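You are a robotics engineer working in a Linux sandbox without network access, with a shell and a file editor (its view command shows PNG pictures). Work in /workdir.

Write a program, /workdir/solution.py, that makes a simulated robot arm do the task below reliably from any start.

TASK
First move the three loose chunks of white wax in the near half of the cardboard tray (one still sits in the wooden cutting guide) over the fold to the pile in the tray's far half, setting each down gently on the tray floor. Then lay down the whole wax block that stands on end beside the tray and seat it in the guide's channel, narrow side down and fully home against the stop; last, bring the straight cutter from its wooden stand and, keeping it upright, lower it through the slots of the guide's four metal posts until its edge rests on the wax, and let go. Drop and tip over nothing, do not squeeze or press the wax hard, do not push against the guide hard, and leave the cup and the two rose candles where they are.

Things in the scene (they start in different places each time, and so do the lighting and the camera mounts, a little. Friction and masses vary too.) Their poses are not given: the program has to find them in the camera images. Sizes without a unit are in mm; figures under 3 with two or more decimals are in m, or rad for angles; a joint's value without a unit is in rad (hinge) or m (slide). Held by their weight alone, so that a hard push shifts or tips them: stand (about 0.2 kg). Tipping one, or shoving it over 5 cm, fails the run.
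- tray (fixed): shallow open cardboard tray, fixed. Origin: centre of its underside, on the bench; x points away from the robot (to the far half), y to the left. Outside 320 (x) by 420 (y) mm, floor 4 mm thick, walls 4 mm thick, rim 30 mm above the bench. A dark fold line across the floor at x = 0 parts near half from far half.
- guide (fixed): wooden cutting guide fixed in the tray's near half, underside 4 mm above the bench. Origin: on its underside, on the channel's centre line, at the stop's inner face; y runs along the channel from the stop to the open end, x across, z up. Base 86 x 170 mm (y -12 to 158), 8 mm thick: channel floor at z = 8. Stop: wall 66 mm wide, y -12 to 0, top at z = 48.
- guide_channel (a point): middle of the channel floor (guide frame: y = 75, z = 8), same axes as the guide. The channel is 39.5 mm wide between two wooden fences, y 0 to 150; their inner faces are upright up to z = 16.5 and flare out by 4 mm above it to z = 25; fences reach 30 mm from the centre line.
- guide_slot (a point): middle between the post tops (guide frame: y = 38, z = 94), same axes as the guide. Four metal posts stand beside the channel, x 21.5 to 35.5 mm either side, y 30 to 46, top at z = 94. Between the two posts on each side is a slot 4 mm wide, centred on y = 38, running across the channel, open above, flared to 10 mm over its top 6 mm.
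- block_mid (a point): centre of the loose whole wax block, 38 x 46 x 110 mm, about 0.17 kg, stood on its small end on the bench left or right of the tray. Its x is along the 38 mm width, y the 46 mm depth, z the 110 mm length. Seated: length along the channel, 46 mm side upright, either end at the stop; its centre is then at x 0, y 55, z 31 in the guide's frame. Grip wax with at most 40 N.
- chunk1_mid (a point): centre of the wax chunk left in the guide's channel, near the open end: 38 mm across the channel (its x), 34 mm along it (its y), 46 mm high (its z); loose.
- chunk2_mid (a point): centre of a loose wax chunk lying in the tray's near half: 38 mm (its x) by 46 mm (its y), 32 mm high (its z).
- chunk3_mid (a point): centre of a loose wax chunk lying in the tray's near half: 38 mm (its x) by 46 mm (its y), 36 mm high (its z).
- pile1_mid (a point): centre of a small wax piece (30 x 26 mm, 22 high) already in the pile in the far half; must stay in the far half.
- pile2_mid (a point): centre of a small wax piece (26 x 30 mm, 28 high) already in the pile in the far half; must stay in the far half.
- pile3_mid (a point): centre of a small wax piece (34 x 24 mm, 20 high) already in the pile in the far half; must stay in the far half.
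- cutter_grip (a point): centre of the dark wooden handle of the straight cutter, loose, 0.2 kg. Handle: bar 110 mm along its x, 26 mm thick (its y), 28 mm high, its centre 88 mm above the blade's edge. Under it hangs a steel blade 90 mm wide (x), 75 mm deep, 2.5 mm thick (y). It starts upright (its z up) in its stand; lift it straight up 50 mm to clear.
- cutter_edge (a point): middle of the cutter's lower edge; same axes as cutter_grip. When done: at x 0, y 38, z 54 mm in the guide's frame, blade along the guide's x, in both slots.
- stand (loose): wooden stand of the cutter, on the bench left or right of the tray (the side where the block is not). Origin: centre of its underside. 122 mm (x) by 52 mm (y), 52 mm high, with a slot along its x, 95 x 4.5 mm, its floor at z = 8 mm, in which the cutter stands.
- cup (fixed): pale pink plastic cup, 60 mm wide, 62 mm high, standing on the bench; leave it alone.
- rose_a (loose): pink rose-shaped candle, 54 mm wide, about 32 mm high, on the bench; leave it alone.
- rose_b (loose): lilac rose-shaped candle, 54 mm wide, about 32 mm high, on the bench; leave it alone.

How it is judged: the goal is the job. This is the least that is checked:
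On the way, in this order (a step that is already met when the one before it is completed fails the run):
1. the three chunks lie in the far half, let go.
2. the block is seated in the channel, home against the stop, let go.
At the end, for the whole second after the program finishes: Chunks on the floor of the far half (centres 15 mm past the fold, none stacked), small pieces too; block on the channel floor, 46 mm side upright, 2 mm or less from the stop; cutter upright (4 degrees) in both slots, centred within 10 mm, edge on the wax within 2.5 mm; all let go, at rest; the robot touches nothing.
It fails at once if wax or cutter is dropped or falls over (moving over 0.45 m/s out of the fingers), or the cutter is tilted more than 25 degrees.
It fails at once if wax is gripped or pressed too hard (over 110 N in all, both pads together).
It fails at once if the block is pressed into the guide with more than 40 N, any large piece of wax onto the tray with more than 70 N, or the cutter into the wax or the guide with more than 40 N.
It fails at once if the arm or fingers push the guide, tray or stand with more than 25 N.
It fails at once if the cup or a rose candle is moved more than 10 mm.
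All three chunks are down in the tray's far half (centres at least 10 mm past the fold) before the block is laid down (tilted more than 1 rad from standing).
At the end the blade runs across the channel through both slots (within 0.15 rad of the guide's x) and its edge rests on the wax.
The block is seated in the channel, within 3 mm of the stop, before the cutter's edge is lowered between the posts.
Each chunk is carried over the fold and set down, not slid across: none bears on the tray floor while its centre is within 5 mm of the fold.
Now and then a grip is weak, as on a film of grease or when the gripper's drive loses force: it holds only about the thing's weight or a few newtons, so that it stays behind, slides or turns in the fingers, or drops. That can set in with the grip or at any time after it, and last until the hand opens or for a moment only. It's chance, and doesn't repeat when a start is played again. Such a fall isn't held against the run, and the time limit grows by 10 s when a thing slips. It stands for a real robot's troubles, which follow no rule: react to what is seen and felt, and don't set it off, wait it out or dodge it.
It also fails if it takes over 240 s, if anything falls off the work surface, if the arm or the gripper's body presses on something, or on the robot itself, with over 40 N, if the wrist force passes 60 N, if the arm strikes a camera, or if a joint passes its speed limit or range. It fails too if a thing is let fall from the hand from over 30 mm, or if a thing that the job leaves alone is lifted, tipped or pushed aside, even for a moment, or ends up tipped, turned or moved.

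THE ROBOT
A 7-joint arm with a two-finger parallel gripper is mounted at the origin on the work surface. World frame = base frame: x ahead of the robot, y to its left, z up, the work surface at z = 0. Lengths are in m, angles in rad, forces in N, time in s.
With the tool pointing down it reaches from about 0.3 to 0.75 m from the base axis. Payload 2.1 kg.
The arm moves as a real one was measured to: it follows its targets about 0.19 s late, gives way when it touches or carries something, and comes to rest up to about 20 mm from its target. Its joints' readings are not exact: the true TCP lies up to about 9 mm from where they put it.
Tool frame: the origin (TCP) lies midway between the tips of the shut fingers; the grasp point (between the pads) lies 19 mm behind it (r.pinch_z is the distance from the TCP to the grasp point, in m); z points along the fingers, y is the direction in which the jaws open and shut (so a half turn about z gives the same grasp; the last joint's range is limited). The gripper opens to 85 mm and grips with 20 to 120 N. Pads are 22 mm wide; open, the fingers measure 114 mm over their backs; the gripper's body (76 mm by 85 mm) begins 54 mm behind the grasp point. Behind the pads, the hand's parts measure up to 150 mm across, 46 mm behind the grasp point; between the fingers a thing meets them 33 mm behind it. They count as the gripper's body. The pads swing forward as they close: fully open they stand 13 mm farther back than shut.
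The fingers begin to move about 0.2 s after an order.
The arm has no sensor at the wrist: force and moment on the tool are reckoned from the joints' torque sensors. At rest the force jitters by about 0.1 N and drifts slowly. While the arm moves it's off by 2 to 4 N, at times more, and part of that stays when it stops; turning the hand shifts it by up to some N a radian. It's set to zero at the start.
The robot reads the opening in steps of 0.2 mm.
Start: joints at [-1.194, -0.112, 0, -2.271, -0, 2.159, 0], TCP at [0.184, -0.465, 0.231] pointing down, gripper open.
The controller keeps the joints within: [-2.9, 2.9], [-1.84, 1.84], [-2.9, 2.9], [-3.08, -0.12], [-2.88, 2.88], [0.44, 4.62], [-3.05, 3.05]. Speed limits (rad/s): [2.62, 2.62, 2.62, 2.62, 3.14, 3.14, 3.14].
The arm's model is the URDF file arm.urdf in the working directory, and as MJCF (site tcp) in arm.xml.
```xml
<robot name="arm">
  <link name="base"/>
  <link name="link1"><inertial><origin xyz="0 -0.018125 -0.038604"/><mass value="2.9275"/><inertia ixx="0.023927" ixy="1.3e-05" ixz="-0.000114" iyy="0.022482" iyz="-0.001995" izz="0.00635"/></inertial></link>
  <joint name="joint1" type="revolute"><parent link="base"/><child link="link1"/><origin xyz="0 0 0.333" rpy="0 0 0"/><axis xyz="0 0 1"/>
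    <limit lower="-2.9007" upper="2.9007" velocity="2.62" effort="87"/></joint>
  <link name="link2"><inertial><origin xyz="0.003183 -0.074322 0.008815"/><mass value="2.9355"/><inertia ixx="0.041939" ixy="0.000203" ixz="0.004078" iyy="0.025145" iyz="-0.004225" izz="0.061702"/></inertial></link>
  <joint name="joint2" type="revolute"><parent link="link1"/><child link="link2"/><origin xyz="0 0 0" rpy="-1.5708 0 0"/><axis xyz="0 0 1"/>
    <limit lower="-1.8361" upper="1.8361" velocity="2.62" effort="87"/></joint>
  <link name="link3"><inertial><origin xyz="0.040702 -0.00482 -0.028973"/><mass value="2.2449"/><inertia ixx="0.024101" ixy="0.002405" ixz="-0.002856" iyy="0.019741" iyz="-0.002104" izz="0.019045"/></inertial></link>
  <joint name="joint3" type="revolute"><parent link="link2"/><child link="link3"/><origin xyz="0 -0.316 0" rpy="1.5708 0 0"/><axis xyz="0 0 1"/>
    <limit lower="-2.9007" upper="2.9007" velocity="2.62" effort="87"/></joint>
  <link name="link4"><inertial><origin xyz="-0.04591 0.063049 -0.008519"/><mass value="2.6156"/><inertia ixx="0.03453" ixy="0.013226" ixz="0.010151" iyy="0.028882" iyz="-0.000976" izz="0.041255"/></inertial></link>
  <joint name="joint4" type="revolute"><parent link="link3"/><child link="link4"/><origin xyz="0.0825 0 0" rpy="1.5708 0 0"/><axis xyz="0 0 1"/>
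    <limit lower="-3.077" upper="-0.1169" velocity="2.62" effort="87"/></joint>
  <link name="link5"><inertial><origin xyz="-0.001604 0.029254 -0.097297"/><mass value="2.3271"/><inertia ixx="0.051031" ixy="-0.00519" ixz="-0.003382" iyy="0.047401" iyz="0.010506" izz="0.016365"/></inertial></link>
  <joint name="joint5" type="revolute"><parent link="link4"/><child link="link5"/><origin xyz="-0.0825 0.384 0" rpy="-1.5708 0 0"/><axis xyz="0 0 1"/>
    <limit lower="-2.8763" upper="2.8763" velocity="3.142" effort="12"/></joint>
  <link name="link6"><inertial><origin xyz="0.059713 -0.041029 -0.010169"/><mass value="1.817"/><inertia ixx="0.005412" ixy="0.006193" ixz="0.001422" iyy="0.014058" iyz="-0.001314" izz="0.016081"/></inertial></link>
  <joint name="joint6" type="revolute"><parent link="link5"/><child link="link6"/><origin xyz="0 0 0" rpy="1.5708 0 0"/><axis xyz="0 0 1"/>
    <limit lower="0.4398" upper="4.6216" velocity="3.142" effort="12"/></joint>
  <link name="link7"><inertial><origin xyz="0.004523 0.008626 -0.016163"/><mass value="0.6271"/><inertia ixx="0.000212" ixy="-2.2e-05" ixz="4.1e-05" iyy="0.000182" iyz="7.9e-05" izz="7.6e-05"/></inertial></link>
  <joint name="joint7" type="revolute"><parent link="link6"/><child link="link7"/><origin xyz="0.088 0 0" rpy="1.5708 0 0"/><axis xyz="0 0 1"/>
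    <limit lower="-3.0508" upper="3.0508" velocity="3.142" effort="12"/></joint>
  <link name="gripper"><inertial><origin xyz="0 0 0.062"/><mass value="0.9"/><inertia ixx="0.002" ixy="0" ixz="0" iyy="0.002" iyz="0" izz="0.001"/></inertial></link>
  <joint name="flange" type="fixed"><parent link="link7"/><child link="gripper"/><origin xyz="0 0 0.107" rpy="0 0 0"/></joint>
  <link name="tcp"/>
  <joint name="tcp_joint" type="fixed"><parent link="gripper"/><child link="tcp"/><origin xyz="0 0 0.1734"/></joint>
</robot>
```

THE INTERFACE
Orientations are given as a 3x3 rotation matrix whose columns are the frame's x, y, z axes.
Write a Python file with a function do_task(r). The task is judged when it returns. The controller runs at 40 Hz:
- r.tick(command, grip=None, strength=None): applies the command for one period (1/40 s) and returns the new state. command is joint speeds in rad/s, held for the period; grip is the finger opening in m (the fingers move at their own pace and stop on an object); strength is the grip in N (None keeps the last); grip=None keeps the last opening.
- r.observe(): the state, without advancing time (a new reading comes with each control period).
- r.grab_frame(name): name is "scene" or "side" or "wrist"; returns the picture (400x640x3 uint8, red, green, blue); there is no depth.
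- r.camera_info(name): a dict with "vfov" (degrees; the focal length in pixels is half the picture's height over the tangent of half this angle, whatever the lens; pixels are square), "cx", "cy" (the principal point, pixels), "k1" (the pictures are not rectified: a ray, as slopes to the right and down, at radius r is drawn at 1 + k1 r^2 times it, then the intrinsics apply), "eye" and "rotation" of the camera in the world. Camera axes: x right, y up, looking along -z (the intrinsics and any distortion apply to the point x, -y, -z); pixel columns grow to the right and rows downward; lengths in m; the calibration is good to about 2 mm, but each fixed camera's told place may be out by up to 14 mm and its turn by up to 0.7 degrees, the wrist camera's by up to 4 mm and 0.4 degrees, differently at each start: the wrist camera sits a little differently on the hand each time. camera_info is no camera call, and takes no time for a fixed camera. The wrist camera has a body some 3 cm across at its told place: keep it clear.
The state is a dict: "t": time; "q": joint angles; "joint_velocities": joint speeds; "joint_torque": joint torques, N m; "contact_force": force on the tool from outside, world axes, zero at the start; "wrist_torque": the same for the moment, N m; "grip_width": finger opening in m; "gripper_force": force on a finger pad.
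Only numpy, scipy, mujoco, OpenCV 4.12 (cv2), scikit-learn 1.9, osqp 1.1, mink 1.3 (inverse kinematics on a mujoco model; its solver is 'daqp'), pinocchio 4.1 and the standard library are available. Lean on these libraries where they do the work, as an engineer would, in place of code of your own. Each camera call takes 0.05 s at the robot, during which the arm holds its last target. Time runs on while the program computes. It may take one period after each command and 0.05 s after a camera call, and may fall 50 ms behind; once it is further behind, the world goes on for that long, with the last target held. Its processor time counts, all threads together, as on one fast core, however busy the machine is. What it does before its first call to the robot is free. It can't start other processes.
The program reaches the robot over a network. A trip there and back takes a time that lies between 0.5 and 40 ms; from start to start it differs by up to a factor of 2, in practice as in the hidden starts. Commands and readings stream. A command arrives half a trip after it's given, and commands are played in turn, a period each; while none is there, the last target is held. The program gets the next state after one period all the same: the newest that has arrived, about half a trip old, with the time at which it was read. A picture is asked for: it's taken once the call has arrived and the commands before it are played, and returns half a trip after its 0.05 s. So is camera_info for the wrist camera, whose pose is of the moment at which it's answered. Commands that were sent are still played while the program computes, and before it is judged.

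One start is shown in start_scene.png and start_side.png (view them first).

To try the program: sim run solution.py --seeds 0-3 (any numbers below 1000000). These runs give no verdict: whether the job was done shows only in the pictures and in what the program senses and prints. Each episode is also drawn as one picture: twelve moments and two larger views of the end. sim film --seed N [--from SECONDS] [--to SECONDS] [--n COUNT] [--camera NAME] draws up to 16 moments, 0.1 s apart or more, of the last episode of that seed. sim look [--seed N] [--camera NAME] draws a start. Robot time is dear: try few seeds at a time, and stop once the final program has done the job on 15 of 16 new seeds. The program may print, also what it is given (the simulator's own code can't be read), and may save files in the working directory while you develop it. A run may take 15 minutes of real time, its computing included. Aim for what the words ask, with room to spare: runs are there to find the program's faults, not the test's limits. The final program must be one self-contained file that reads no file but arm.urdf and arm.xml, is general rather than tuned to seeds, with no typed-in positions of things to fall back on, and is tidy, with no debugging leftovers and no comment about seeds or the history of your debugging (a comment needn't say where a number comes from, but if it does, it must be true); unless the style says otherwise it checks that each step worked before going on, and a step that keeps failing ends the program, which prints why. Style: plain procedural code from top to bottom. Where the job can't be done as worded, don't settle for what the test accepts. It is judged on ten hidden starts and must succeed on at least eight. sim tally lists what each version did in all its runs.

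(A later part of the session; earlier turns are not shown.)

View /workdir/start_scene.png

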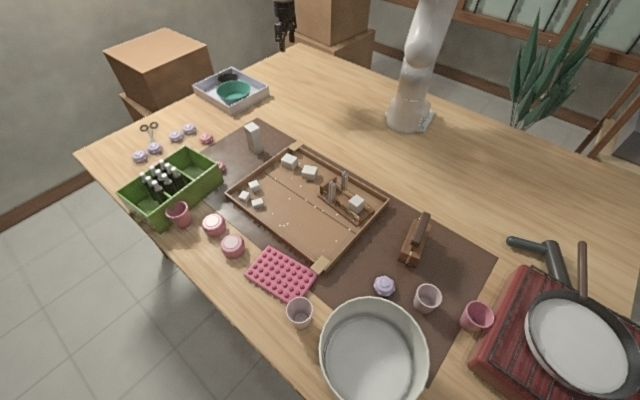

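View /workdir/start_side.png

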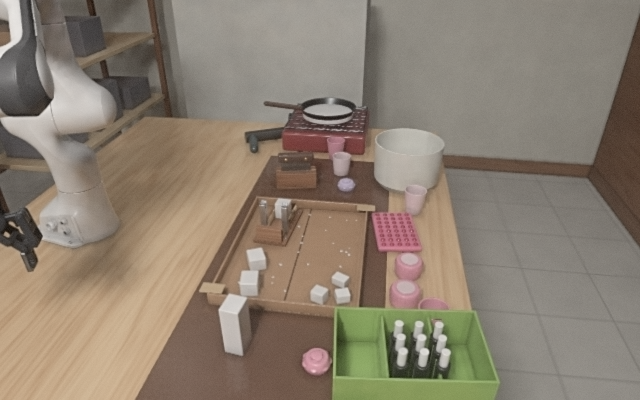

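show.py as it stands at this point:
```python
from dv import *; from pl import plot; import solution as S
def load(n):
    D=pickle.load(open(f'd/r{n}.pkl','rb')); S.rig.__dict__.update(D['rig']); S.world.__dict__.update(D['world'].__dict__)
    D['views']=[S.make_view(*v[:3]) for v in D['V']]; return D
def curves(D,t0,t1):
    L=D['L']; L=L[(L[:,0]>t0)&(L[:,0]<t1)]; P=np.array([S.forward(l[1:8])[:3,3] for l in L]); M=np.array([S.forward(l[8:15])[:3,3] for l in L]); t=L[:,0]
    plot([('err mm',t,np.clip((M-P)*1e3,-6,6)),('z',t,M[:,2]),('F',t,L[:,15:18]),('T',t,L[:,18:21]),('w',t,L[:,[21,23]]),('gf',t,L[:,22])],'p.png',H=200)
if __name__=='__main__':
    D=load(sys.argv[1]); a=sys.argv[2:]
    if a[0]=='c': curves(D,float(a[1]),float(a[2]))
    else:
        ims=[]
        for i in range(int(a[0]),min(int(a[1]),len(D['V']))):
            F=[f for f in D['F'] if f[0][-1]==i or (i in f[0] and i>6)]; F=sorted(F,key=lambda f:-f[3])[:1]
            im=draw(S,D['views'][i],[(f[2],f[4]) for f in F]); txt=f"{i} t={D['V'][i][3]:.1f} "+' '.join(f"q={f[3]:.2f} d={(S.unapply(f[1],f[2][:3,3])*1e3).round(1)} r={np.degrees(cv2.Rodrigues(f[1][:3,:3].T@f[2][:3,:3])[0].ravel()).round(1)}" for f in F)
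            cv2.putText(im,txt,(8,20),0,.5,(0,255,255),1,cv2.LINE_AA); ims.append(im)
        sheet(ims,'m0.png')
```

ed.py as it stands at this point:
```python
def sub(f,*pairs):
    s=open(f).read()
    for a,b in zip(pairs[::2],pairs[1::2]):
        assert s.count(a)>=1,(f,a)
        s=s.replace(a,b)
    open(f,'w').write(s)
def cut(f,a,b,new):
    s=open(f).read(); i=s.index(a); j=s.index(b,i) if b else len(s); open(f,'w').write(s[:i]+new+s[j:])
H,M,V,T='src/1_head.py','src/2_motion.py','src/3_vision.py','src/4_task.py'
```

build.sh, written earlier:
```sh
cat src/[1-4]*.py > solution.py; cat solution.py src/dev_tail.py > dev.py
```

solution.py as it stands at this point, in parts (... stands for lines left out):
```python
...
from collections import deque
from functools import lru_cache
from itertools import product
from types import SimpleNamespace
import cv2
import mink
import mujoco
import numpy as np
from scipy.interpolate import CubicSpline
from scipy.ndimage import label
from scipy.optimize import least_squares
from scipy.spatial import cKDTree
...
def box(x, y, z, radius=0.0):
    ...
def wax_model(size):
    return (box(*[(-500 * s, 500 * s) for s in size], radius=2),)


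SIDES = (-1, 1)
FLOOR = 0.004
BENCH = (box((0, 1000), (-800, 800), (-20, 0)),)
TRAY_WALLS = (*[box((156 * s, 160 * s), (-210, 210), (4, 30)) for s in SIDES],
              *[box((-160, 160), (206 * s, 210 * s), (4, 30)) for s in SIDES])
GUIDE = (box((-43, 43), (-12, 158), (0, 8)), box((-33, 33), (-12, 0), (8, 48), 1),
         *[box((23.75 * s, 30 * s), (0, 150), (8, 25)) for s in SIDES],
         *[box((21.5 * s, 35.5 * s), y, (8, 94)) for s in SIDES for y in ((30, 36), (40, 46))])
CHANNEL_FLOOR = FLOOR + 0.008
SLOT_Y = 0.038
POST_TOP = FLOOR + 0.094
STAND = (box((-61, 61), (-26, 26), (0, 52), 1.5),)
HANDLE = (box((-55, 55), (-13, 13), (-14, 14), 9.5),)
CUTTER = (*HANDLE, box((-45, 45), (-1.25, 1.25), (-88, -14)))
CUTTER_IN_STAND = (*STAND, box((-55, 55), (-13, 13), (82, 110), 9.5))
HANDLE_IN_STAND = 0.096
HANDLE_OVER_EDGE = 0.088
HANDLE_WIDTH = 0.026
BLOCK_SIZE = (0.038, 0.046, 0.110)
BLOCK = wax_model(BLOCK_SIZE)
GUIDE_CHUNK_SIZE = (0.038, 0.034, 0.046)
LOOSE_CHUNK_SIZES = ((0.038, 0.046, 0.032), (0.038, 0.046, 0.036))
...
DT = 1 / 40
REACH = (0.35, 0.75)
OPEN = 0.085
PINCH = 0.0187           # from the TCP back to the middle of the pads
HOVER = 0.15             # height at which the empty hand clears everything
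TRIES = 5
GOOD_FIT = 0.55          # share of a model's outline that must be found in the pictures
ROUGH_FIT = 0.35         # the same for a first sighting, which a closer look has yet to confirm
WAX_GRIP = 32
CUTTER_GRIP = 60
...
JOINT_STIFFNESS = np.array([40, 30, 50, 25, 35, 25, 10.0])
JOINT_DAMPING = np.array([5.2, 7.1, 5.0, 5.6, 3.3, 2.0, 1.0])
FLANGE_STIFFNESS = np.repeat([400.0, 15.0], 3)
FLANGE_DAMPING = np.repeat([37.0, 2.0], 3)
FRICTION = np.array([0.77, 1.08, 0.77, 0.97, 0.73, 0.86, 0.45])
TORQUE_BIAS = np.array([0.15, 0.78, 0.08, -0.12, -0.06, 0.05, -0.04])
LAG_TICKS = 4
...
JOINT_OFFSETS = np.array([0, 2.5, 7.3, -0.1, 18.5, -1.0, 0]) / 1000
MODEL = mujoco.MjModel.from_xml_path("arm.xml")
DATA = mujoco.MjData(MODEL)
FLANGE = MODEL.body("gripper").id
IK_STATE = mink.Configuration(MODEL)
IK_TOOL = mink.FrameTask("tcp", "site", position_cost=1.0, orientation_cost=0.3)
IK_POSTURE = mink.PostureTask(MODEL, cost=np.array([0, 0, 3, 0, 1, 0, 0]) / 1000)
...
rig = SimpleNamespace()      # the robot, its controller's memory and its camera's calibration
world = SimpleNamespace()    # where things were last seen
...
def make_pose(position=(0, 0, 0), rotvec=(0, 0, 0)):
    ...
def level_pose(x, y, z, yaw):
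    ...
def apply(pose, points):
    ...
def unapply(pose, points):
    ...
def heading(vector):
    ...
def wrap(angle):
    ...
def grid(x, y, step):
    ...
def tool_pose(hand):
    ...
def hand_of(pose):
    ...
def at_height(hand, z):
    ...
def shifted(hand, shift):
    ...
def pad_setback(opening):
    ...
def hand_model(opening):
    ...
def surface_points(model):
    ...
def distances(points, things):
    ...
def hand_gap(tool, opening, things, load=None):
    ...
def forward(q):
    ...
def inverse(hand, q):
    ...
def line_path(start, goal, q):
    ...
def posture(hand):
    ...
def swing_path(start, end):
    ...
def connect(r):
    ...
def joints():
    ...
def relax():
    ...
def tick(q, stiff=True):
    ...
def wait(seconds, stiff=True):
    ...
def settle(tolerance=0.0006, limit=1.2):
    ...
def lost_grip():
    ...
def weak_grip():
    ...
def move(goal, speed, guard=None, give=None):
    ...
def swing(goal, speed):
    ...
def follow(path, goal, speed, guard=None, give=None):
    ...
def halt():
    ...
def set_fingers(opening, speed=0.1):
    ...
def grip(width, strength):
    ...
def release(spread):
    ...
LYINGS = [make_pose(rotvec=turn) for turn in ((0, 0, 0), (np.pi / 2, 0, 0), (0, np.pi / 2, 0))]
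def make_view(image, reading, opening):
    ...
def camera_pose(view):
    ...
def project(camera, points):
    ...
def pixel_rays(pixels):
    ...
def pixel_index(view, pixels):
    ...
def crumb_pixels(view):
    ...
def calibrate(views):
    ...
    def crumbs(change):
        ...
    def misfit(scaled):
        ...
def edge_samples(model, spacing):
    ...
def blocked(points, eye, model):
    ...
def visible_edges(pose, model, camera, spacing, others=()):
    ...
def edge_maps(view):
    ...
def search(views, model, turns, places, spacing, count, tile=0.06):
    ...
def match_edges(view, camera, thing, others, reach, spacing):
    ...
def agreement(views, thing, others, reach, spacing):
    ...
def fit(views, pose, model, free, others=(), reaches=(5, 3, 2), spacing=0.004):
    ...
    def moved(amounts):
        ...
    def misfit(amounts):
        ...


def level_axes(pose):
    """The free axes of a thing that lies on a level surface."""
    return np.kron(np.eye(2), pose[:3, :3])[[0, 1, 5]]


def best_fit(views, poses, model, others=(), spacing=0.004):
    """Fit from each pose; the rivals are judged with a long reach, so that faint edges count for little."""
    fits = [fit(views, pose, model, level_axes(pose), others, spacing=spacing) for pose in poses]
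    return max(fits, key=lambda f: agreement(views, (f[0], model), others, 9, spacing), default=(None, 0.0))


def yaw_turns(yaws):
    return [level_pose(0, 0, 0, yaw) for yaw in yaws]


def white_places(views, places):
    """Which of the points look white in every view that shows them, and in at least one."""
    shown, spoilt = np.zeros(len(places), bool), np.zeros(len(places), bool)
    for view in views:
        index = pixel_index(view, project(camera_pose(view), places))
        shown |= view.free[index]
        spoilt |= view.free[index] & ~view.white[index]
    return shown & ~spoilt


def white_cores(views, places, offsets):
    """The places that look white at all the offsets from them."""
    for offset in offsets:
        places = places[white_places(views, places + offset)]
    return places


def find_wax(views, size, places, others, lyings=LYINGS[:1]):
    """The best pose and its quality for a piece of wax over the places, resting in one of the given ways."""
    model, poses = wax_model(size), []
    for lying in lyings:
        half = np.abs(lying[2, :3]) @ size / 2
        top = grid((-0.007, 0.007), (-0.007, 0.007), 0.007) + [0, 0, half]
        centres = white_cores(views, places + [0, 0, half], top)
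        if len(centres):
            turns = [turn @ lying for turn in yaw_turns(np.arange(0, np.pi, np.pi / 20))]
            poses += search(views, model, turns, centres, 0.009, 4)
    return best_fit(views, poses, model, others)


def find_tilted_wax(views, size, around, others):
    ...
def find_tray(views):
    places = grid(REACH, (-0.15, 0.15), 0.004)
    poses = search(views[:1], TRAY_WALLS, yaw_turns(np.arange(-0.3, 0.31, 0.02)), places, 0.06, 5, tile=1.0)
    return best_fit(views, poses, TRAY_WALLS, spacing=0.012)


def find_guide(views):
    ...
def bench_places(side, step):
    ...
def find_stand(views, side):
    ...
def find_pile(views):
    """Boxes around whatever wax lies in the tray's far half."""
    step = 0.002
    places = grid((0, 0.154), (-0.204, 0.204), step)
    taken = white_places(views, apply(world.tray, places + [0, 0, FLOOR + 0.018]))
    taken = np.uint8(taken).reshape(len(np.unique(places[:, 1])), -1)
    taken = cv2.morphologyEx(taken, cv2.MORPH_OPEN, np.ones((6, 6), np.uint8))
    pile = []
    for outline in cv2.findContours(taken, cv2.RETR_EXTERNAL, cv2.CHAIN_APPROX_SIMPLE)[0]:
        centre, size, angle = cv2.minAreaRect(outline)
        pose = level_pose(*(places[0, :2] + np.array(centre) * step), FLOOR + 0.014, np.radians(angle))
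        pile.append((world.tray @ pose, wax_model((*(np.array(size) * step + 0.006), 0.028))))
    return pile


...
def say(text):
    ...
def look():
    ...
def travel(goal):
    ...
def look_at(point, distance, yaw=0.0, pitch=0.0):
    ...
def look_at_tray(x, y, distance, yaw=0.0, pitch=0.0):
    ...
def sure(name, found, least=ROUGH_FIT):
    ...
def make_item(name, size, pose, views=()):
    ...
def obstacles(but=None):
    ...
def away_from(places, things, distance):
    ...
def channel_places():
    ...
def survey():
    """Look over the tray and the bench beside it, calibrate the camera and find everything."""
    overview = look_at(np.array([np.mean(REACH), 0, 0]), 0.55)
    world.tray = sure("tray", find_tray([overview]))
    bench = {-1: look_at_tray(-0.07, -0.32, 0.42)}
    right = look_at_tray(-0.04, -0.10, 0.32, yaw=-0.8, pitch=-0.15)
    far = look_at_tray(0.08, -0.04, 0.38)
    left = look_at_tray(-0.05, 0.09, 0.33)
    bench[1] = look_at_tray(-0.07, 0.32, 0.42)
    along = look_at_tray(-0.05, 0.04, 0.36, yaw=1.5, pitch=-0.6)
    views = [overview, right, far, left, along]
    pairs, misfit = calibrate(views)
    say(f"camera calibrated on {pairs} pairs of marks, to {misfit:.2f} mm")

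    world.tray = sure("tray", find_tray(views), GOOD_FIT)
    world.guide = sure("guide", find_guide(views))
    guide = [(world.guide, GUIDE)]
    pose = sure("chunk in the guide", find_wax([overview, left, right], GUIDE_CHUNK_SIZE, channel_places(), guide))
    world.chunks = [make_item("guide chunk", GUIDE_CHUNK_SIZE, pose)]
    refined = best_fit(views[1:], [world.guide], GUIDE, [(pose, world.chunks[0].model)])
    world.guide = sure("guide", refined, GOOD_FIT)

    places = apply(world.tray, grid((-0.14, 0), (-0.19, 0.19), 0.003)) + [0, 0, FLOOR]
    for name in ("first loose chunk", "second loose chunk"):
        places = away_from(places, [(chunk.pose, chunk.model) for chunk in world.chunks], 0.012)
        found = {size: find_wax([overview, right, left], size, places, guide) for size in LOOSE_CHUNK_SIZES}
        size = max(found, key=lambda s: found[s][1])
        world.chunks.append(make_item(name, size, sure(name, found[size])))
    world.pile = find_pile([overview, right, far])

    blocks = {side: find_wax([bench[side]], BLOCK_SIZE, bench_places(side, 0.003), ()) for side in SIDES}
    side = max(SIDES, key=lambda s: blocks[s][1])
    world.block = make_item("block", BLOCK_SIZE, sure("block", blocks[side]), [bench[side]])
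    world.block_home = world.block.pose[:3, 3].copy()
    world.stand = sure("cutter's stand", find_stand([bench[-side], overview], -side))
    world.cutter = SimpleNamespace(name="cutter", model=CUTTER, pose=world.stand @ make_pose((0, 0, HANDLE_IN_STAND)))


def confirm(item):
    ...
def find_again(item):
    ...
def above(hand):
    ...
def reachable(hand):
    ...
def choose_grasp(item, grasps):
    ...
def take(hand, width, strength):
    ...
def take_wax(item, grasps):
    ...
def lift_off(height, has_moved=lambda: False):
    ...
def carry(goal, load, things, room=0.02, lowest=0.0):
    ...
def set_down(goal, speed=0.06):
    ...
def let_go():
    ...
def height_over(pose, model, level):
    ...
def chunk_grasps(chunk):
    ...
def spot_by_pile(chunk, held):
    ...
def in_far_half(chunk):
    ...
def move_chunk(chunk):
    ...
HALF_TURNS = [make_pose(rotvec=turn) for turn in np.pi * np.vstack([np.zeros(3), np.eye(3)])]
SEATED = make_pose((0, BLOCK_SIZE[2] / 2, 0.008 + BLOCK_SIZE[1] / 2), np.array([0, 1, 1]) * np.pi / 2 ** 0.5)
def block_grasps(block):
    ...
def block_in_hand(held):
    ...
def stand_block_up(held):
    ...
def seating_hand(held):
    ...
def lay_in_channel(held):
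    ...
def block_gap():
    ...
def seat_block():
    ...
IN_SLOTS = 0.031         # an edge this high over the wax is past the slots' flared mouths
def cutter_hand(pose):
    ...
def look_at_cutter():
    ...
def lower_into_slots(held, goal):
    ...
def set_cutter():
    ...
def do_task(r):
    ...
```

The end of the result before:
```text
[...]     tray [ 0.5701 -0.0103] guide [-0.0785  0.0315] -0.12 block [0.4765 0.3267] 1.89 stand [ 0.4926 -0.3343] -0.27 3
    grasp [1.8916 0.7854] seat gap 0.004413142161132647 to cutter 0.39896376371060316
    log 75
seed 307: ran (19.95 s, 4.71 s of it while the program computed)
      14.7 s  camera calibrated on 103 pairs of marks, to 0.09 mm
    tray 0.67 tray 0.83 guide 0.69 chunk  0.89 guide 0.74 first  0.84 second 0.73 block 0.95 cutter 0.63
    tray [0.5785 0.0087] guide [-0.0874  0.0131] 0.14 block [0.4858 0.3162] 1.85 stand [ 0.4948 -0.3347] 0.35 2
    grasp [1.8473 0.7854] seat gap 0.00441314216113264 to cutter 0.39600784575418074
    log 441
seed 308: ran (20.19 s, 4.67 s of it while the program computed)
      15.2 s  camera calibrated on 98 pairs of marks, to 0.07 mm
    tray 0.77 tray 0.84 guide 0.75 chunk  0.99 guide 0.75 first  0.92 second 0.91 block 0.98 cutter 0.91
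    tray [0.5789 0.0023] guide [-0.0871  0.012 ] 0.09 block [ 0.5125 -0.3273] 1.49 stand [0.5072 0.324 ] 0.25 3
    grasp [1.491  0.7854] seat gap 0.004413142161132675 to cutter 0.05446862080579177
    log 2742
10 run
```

```bash
cd /workdir; python - <<'E'
from show import *
D=load(3688); V=D['views']; W=S.world
G=[f for f in D['F'] if len(f[4])==8]
for f in G: print(round(f[3],2),S.unapply(W.tray,f[2][:3,3]),S.heading(f[2][:3,0]))
for f in D['F']:
    if len(f[4])==4: print('tray',f[0],round(f[3],2),f[2][:2,3],S.heading(f[2][:3,0]))
ims=[draw(S,V[i],[(W.tray,S.TRAY_WALLS),(G[0][2],S.GUIDE)]) for i in (0,4,6)]
D=load(441); V=D['views']; W=S.world
for f in D['F']:
    if len(f[4])==2: print('stand',round(f[3],2),f[2][:2,3],S.heading(f[2][:3,0]))
ims+=[draw(S,V[i],[(W.stand,S.CUTTER_IN_STAND),*W.pile]) for i in (0,1,3)]
sheet(ims,'m0.png')
E
```

View /workdir/m0.png

```text
0.3 [-0.0785  0.0473  0.004 ] -3.116695944094036
0.28 [-0.078   0.0503  0.004 ] -3.139809504159414
0.3 [-0.074  -0.1617  0.004 ] 0.03670616061665366
0.3 [-0.0821  0.0577  0.004 ] 0.21322343434577398
tray [0] 0.56 [0.5316 0.0122] -0.0010435928822132348
tray [0] 0.65 [0.5838 0.0125] 0.004536842747108546
tray [0] 0.65 [0.5838 0.0123] 0.0044647221558030605
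tray [0] 0.67 [0.5838 0.0011] 0.004512917598754046
tray [0] 0.49 [ 0.5838 -0.0005] 0.004128512344401022
tray [0, 2, 3, 4, 6] 0.59 [0.5273 0.0103] 0.0024707099184662065
tray [0, 2, 3, 4, 6] 0.68 [0.5794 0.0263] 0.006402370512095398
tray [0, 2, 3, 4, 6] 0.75 [0.5793 0.0105] 0.004619571081154745
tray [0, 2, 3, 4, 6] 0.5 [0.5779 0.0263] 0.020544163723770877
tray [0, 2, 3, 4, 6] 0.53 [ 0.5797 -0.0169] 0.006380276094306014
stand 0.63 [ 0.4948 -0.3347] 0.35102523896407295
stand 0.31 [ 0.4331 -0.2373] 0.019950391518898398
stand 0.67 [ 0.4949 -0.3349] 0.3593578533943474
stand 0.33 [ 0.4334 -0.2468] 0.046743352792883726
stand 0.34 [ 0.4327 -0.2382] -0.02313948379013383
```

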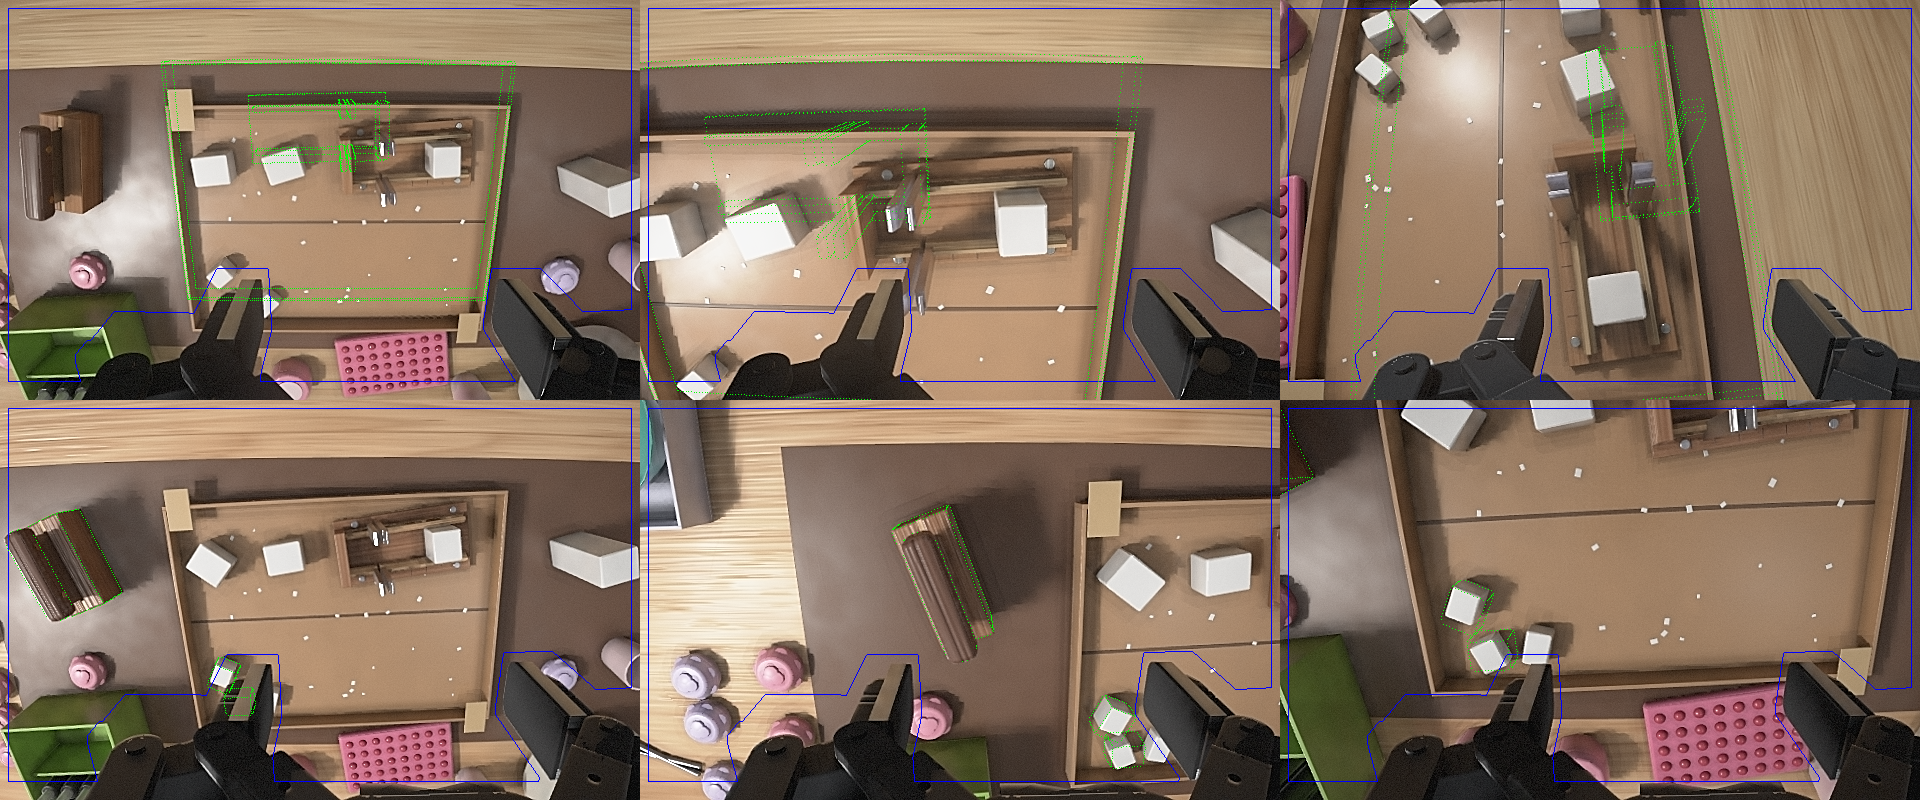

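```bash
cd /workdir; python - <<'E'
from ed import *
sub(H,"GUIDE = (box((-43","TRAY = (*TRAY_WALLS, box((-1.5, 1.5), (-206, 206), (3.9, 4.1)))      # with the fold line\nGUIDE = (box((-43")
sub(V,"search(views[:1], TRAY_WALLS,","search(views[:1], TRAY,","best_fit(views, poses, TRAY_WALLS,","best_fit(views, poses, TRAY,","places, 0.06, 5, tile=1.0)","places, 0.06, 8, tile=0.2)")
cut(V,"def best_fit","def yaw_turns",'''def best_fit(views, poses, model, others=(), spacing=0.004, reach=2.5):
    """Fit from each pose and keep the best; judged with a long reach, faint edges count for little."""
    fits = [fit(views, pose, model, level_axes(pose), others, spacing=spacing) for pose in poses]
    return max(fits, key=lambda f: agreement(views, (f[0], model), others, reach, spacing), default=(None, 0.0))


''')
sub(V,"    return best_fit(views, poses, model, others)\n","    return best_fit(views, poses, model, others, reach=9)\n")
cut(V,"def white_places","def white_cores",'''def shown_and_white(views, places):
    """Which of the points some view shows, and which look white in every view that shows them."""
    shown, white = np.zeros(len(places), bool), np.ones(len(places), bool)
    for view in views:
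        index = pixel_index(view, project(camera_pose(view), places))
        shown |= view.free[index]
        white &= view.white[index] | ~view.free[index]
    return shown, white


''')
sub(V,"places = places[white_places(views, places + offset)]","shown, white = shown_and_white(views, places + offset)\n        places = places[shown & white]",
"    taken = white_places(views, apply(","    _, taken = shown_and_white(views, apply(",
'''"""Boxes around whatever wax lies in the tray's far half."""''','''"""Boxes around whatever wax lies in the tray's far half, and around any floor there that no view shows."""''')
sub(T,"far = look_at_tray(0.08, -0.04, 0.38)","far = look_at_tray(0.12, -0.03, 0.39, pitch=-0.1)")
E
sh build.sh; cat > t10.py <<'E'
from show import *
import glob
fs=sorted(glob.glob('d/r*.pkl'))[int(sys.argv[1])::4]
for fn in fs:
    D=load(fn[3:-4]); V=D['views']; R=S.rig; cal=(R.mount,R.offsets)
    m=np.eye(4); m[:3,3]=[-.0758,.0175,-.1418]; m[:3,:3]=cv2.Rodrigues(np.array([2.0569,-2.06,-.3135]))[0]; R.mount,R.offsets=m,S.JOINT_OFFSETS
    t=time.process_time(); a=S.find_tray(V[:1]); t=time.process_time()-t; R.mount,R.offsets=cal
    bf=S.fit; F=[]; S.fit=lambda *a,**k:(F.append(bf(*a,**k)),F[-1])[1]
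    vs=[V[i] for i in (0,2,3,4,6)]; b=S.find_tray(vs); S.world.tray=b[0]
    riv=lambda best:max([f[1] for f in F if np.linalg.norm(f[0][:2,3]-best[0][:2,3])>.003],default=0)
    rt=riv(b); F.clear(); g=S.find_guide(vs); rg=riv(g); S.fit=bf
    print(fn,'rough %.2f off %.1f t %.1f'%(a[1],np.linalg.norm(a[0][:2,3]-b[0][:2,3])*1e3,t),'tray %.2f rival %.2f'%(b[1],rt),b[0][:2,3].round(3),'guide %.2f rival %.2f'%(g[1],rg),S.unapply(b[0],g[0][:3,3])[:2].round(3))
E
for i in 0 1 2 3; do OMP_NUM_THREADS=1 python t10.py $i > o$i.txt & done; wait; cat o[0-3].txt
```

```text
d/r0.pkl rough 0.87 off 3.1 t 3.5 tray 0.89 rival 0.79 [ 0.578 -0.012] guide 0.72 rival 0.46 [-0.08   0.033]
d/r204.pkl rough 0.90 off 4.0 t 3.2 tray 0.90 rival 0.74 [ 0.582 -0.011] guide 0.73 rival 0.29 [-0.081  0.033]
d/r2742.pkl rough 0.82 off 5.6 t 3.5 tray 0.87 rival 0.76 [0.579 0.002] guide 0.75 rival 0.31 [-0.087  0.012]
d/r5318.pkl rough 0.74 off 5.7 t 3.5 tray 0.83 rival 0.73 [0.578 0.003] guide 0.69 rival 0.39 [-0.081  0.031]
d/r75.pkl rough 0.85 off 4.7 t 3.1 tray 0.89 rival 0.78 [ 0.57 -0.01] guide 0.72 rival 0.48 [-0.078  0.031]
d/r829.pkl rough 0.90 off 0.9 t 3.1 tray 0.88 rival 0.75 [ 0.57  -0.013] guide 0.71 rival 0.37 [-0.089  0.021]
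d/r1691.pkl rough 0.87 off 3.1 t 3.5 tray 0.90 rival 0.77 [ 0.578 -0.012] guide 0.72 rival 0.46 [-0.08   0.033]
d/r2253.pkl rough 0.90 off 3.3 t 3.4 tray 0.90 rival 0.75 [0.576 0.023] guide 0.74 rival 0.47 [-0.086  0.021]
d/r36.pkl rough 0.74 off 3.4 t 3.8 tray 0.86 rival 0.69 [ 0.582 -0.007] guide 0.72 rival 0.39 [-0.086  0.033]
d/r6128.pkl rough 0.88 off 1.8 t 3.4 tray 0.91 rival 0.64 [0.574 0.024] guide 0.74 rival 0.41 [-0.08  0.02]
d/r7525.pkl rough 0.80 off 0.9 t 3.4 tray 0.89 rival 0.75 [0.582 0.   ] guide 0.69 rival 0.45 [-0.083  0.02 ]
d/r8840.pkl rough 0.94 off 4.3 t 3.4 tray 0.92 rival 0.78 [ 0.573 -0.011] guide 0.69 rival 0.44 [-0.083  0.028]
d/r1755.pkl rough 0.80 off 3.3 t 3.8 tray 0.89 rival 0.66 [0.577 0.019] guide 0.60 rival 0.46 [-0.087  0.029]
d/r2361.pkl rough 0.81 off 4.0 t 3.4 tray 0.89 rival 0.74 [ 0.573 -0.014] guide 0.70 rival 0.46 [-0.08   0.013]
d/r3688.pkl rough 0.73 off 9.8 t 3.6 tray 0.79 rival 0.75 [0.579 0.011] guide 0.62 rival 0.39 [-0.088  0.016]
d/r6935.pkl rough 0.90 off 3.3 t 3.4 tray 0.89 rival 0.63 [0.576 0.023] guide 0.74 rival 0.47 [-0.086  0.021]
d/r7603.pkl rough 0.84 off 5.3 t 3.5 tray 0.84 rival 0.72 [ 0.572 -0.005] guide 0.72 rival 0.47 [-0.08   0.013]
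d/r9197.pkl rough 0.73 off 16.4 t 3.5 tray 0.83 rival 0.77 [ 0.575 -0.015] guide 0.69 rival 0.33 [-0.079  0.029]
d/r2029.pkl rough 0.67 off 3.8 t 3.5 tray 0.80 rival 0.73 [0.579 0.009] guide 0.72 rival 0.41 [-0.089  0.026]
d/r2639.pkl rough 0.61 off 2.7 t 3.3 tray 0.81 rival 0.64 [0.583 0.002] guide 0.74 rival 0.46 [-0.082  0.023]
d/r441.pkl rough 0.68 off 7.9 t 3.7 tray 0.87 rival 0.76 [0.578 0.009] guide 0.69 rival 0.40 [-0.087  0.013]
d/r7241.pkl rough 0.84 off 2.1 t 3.3 tray 0.88 rival 0.68 [0.578 0.02 ] guide 0.75 rival 0.44 [-0.086  0.032]
d/r8174.pkl rough 0.73 off 4.8 t 3.5 tray 0.86 rival 0.71 [0.581 0.015] guide 0.72 rival 0.35 [-0.089  0.02 ]
d/r9928.pkl rough 0.84 off 2.4 t 3.4 tray 0.89 rival 0.76 [ 0.577 -0.008] guide 0.74 rival 0.40 [-0.078  0.026]
```

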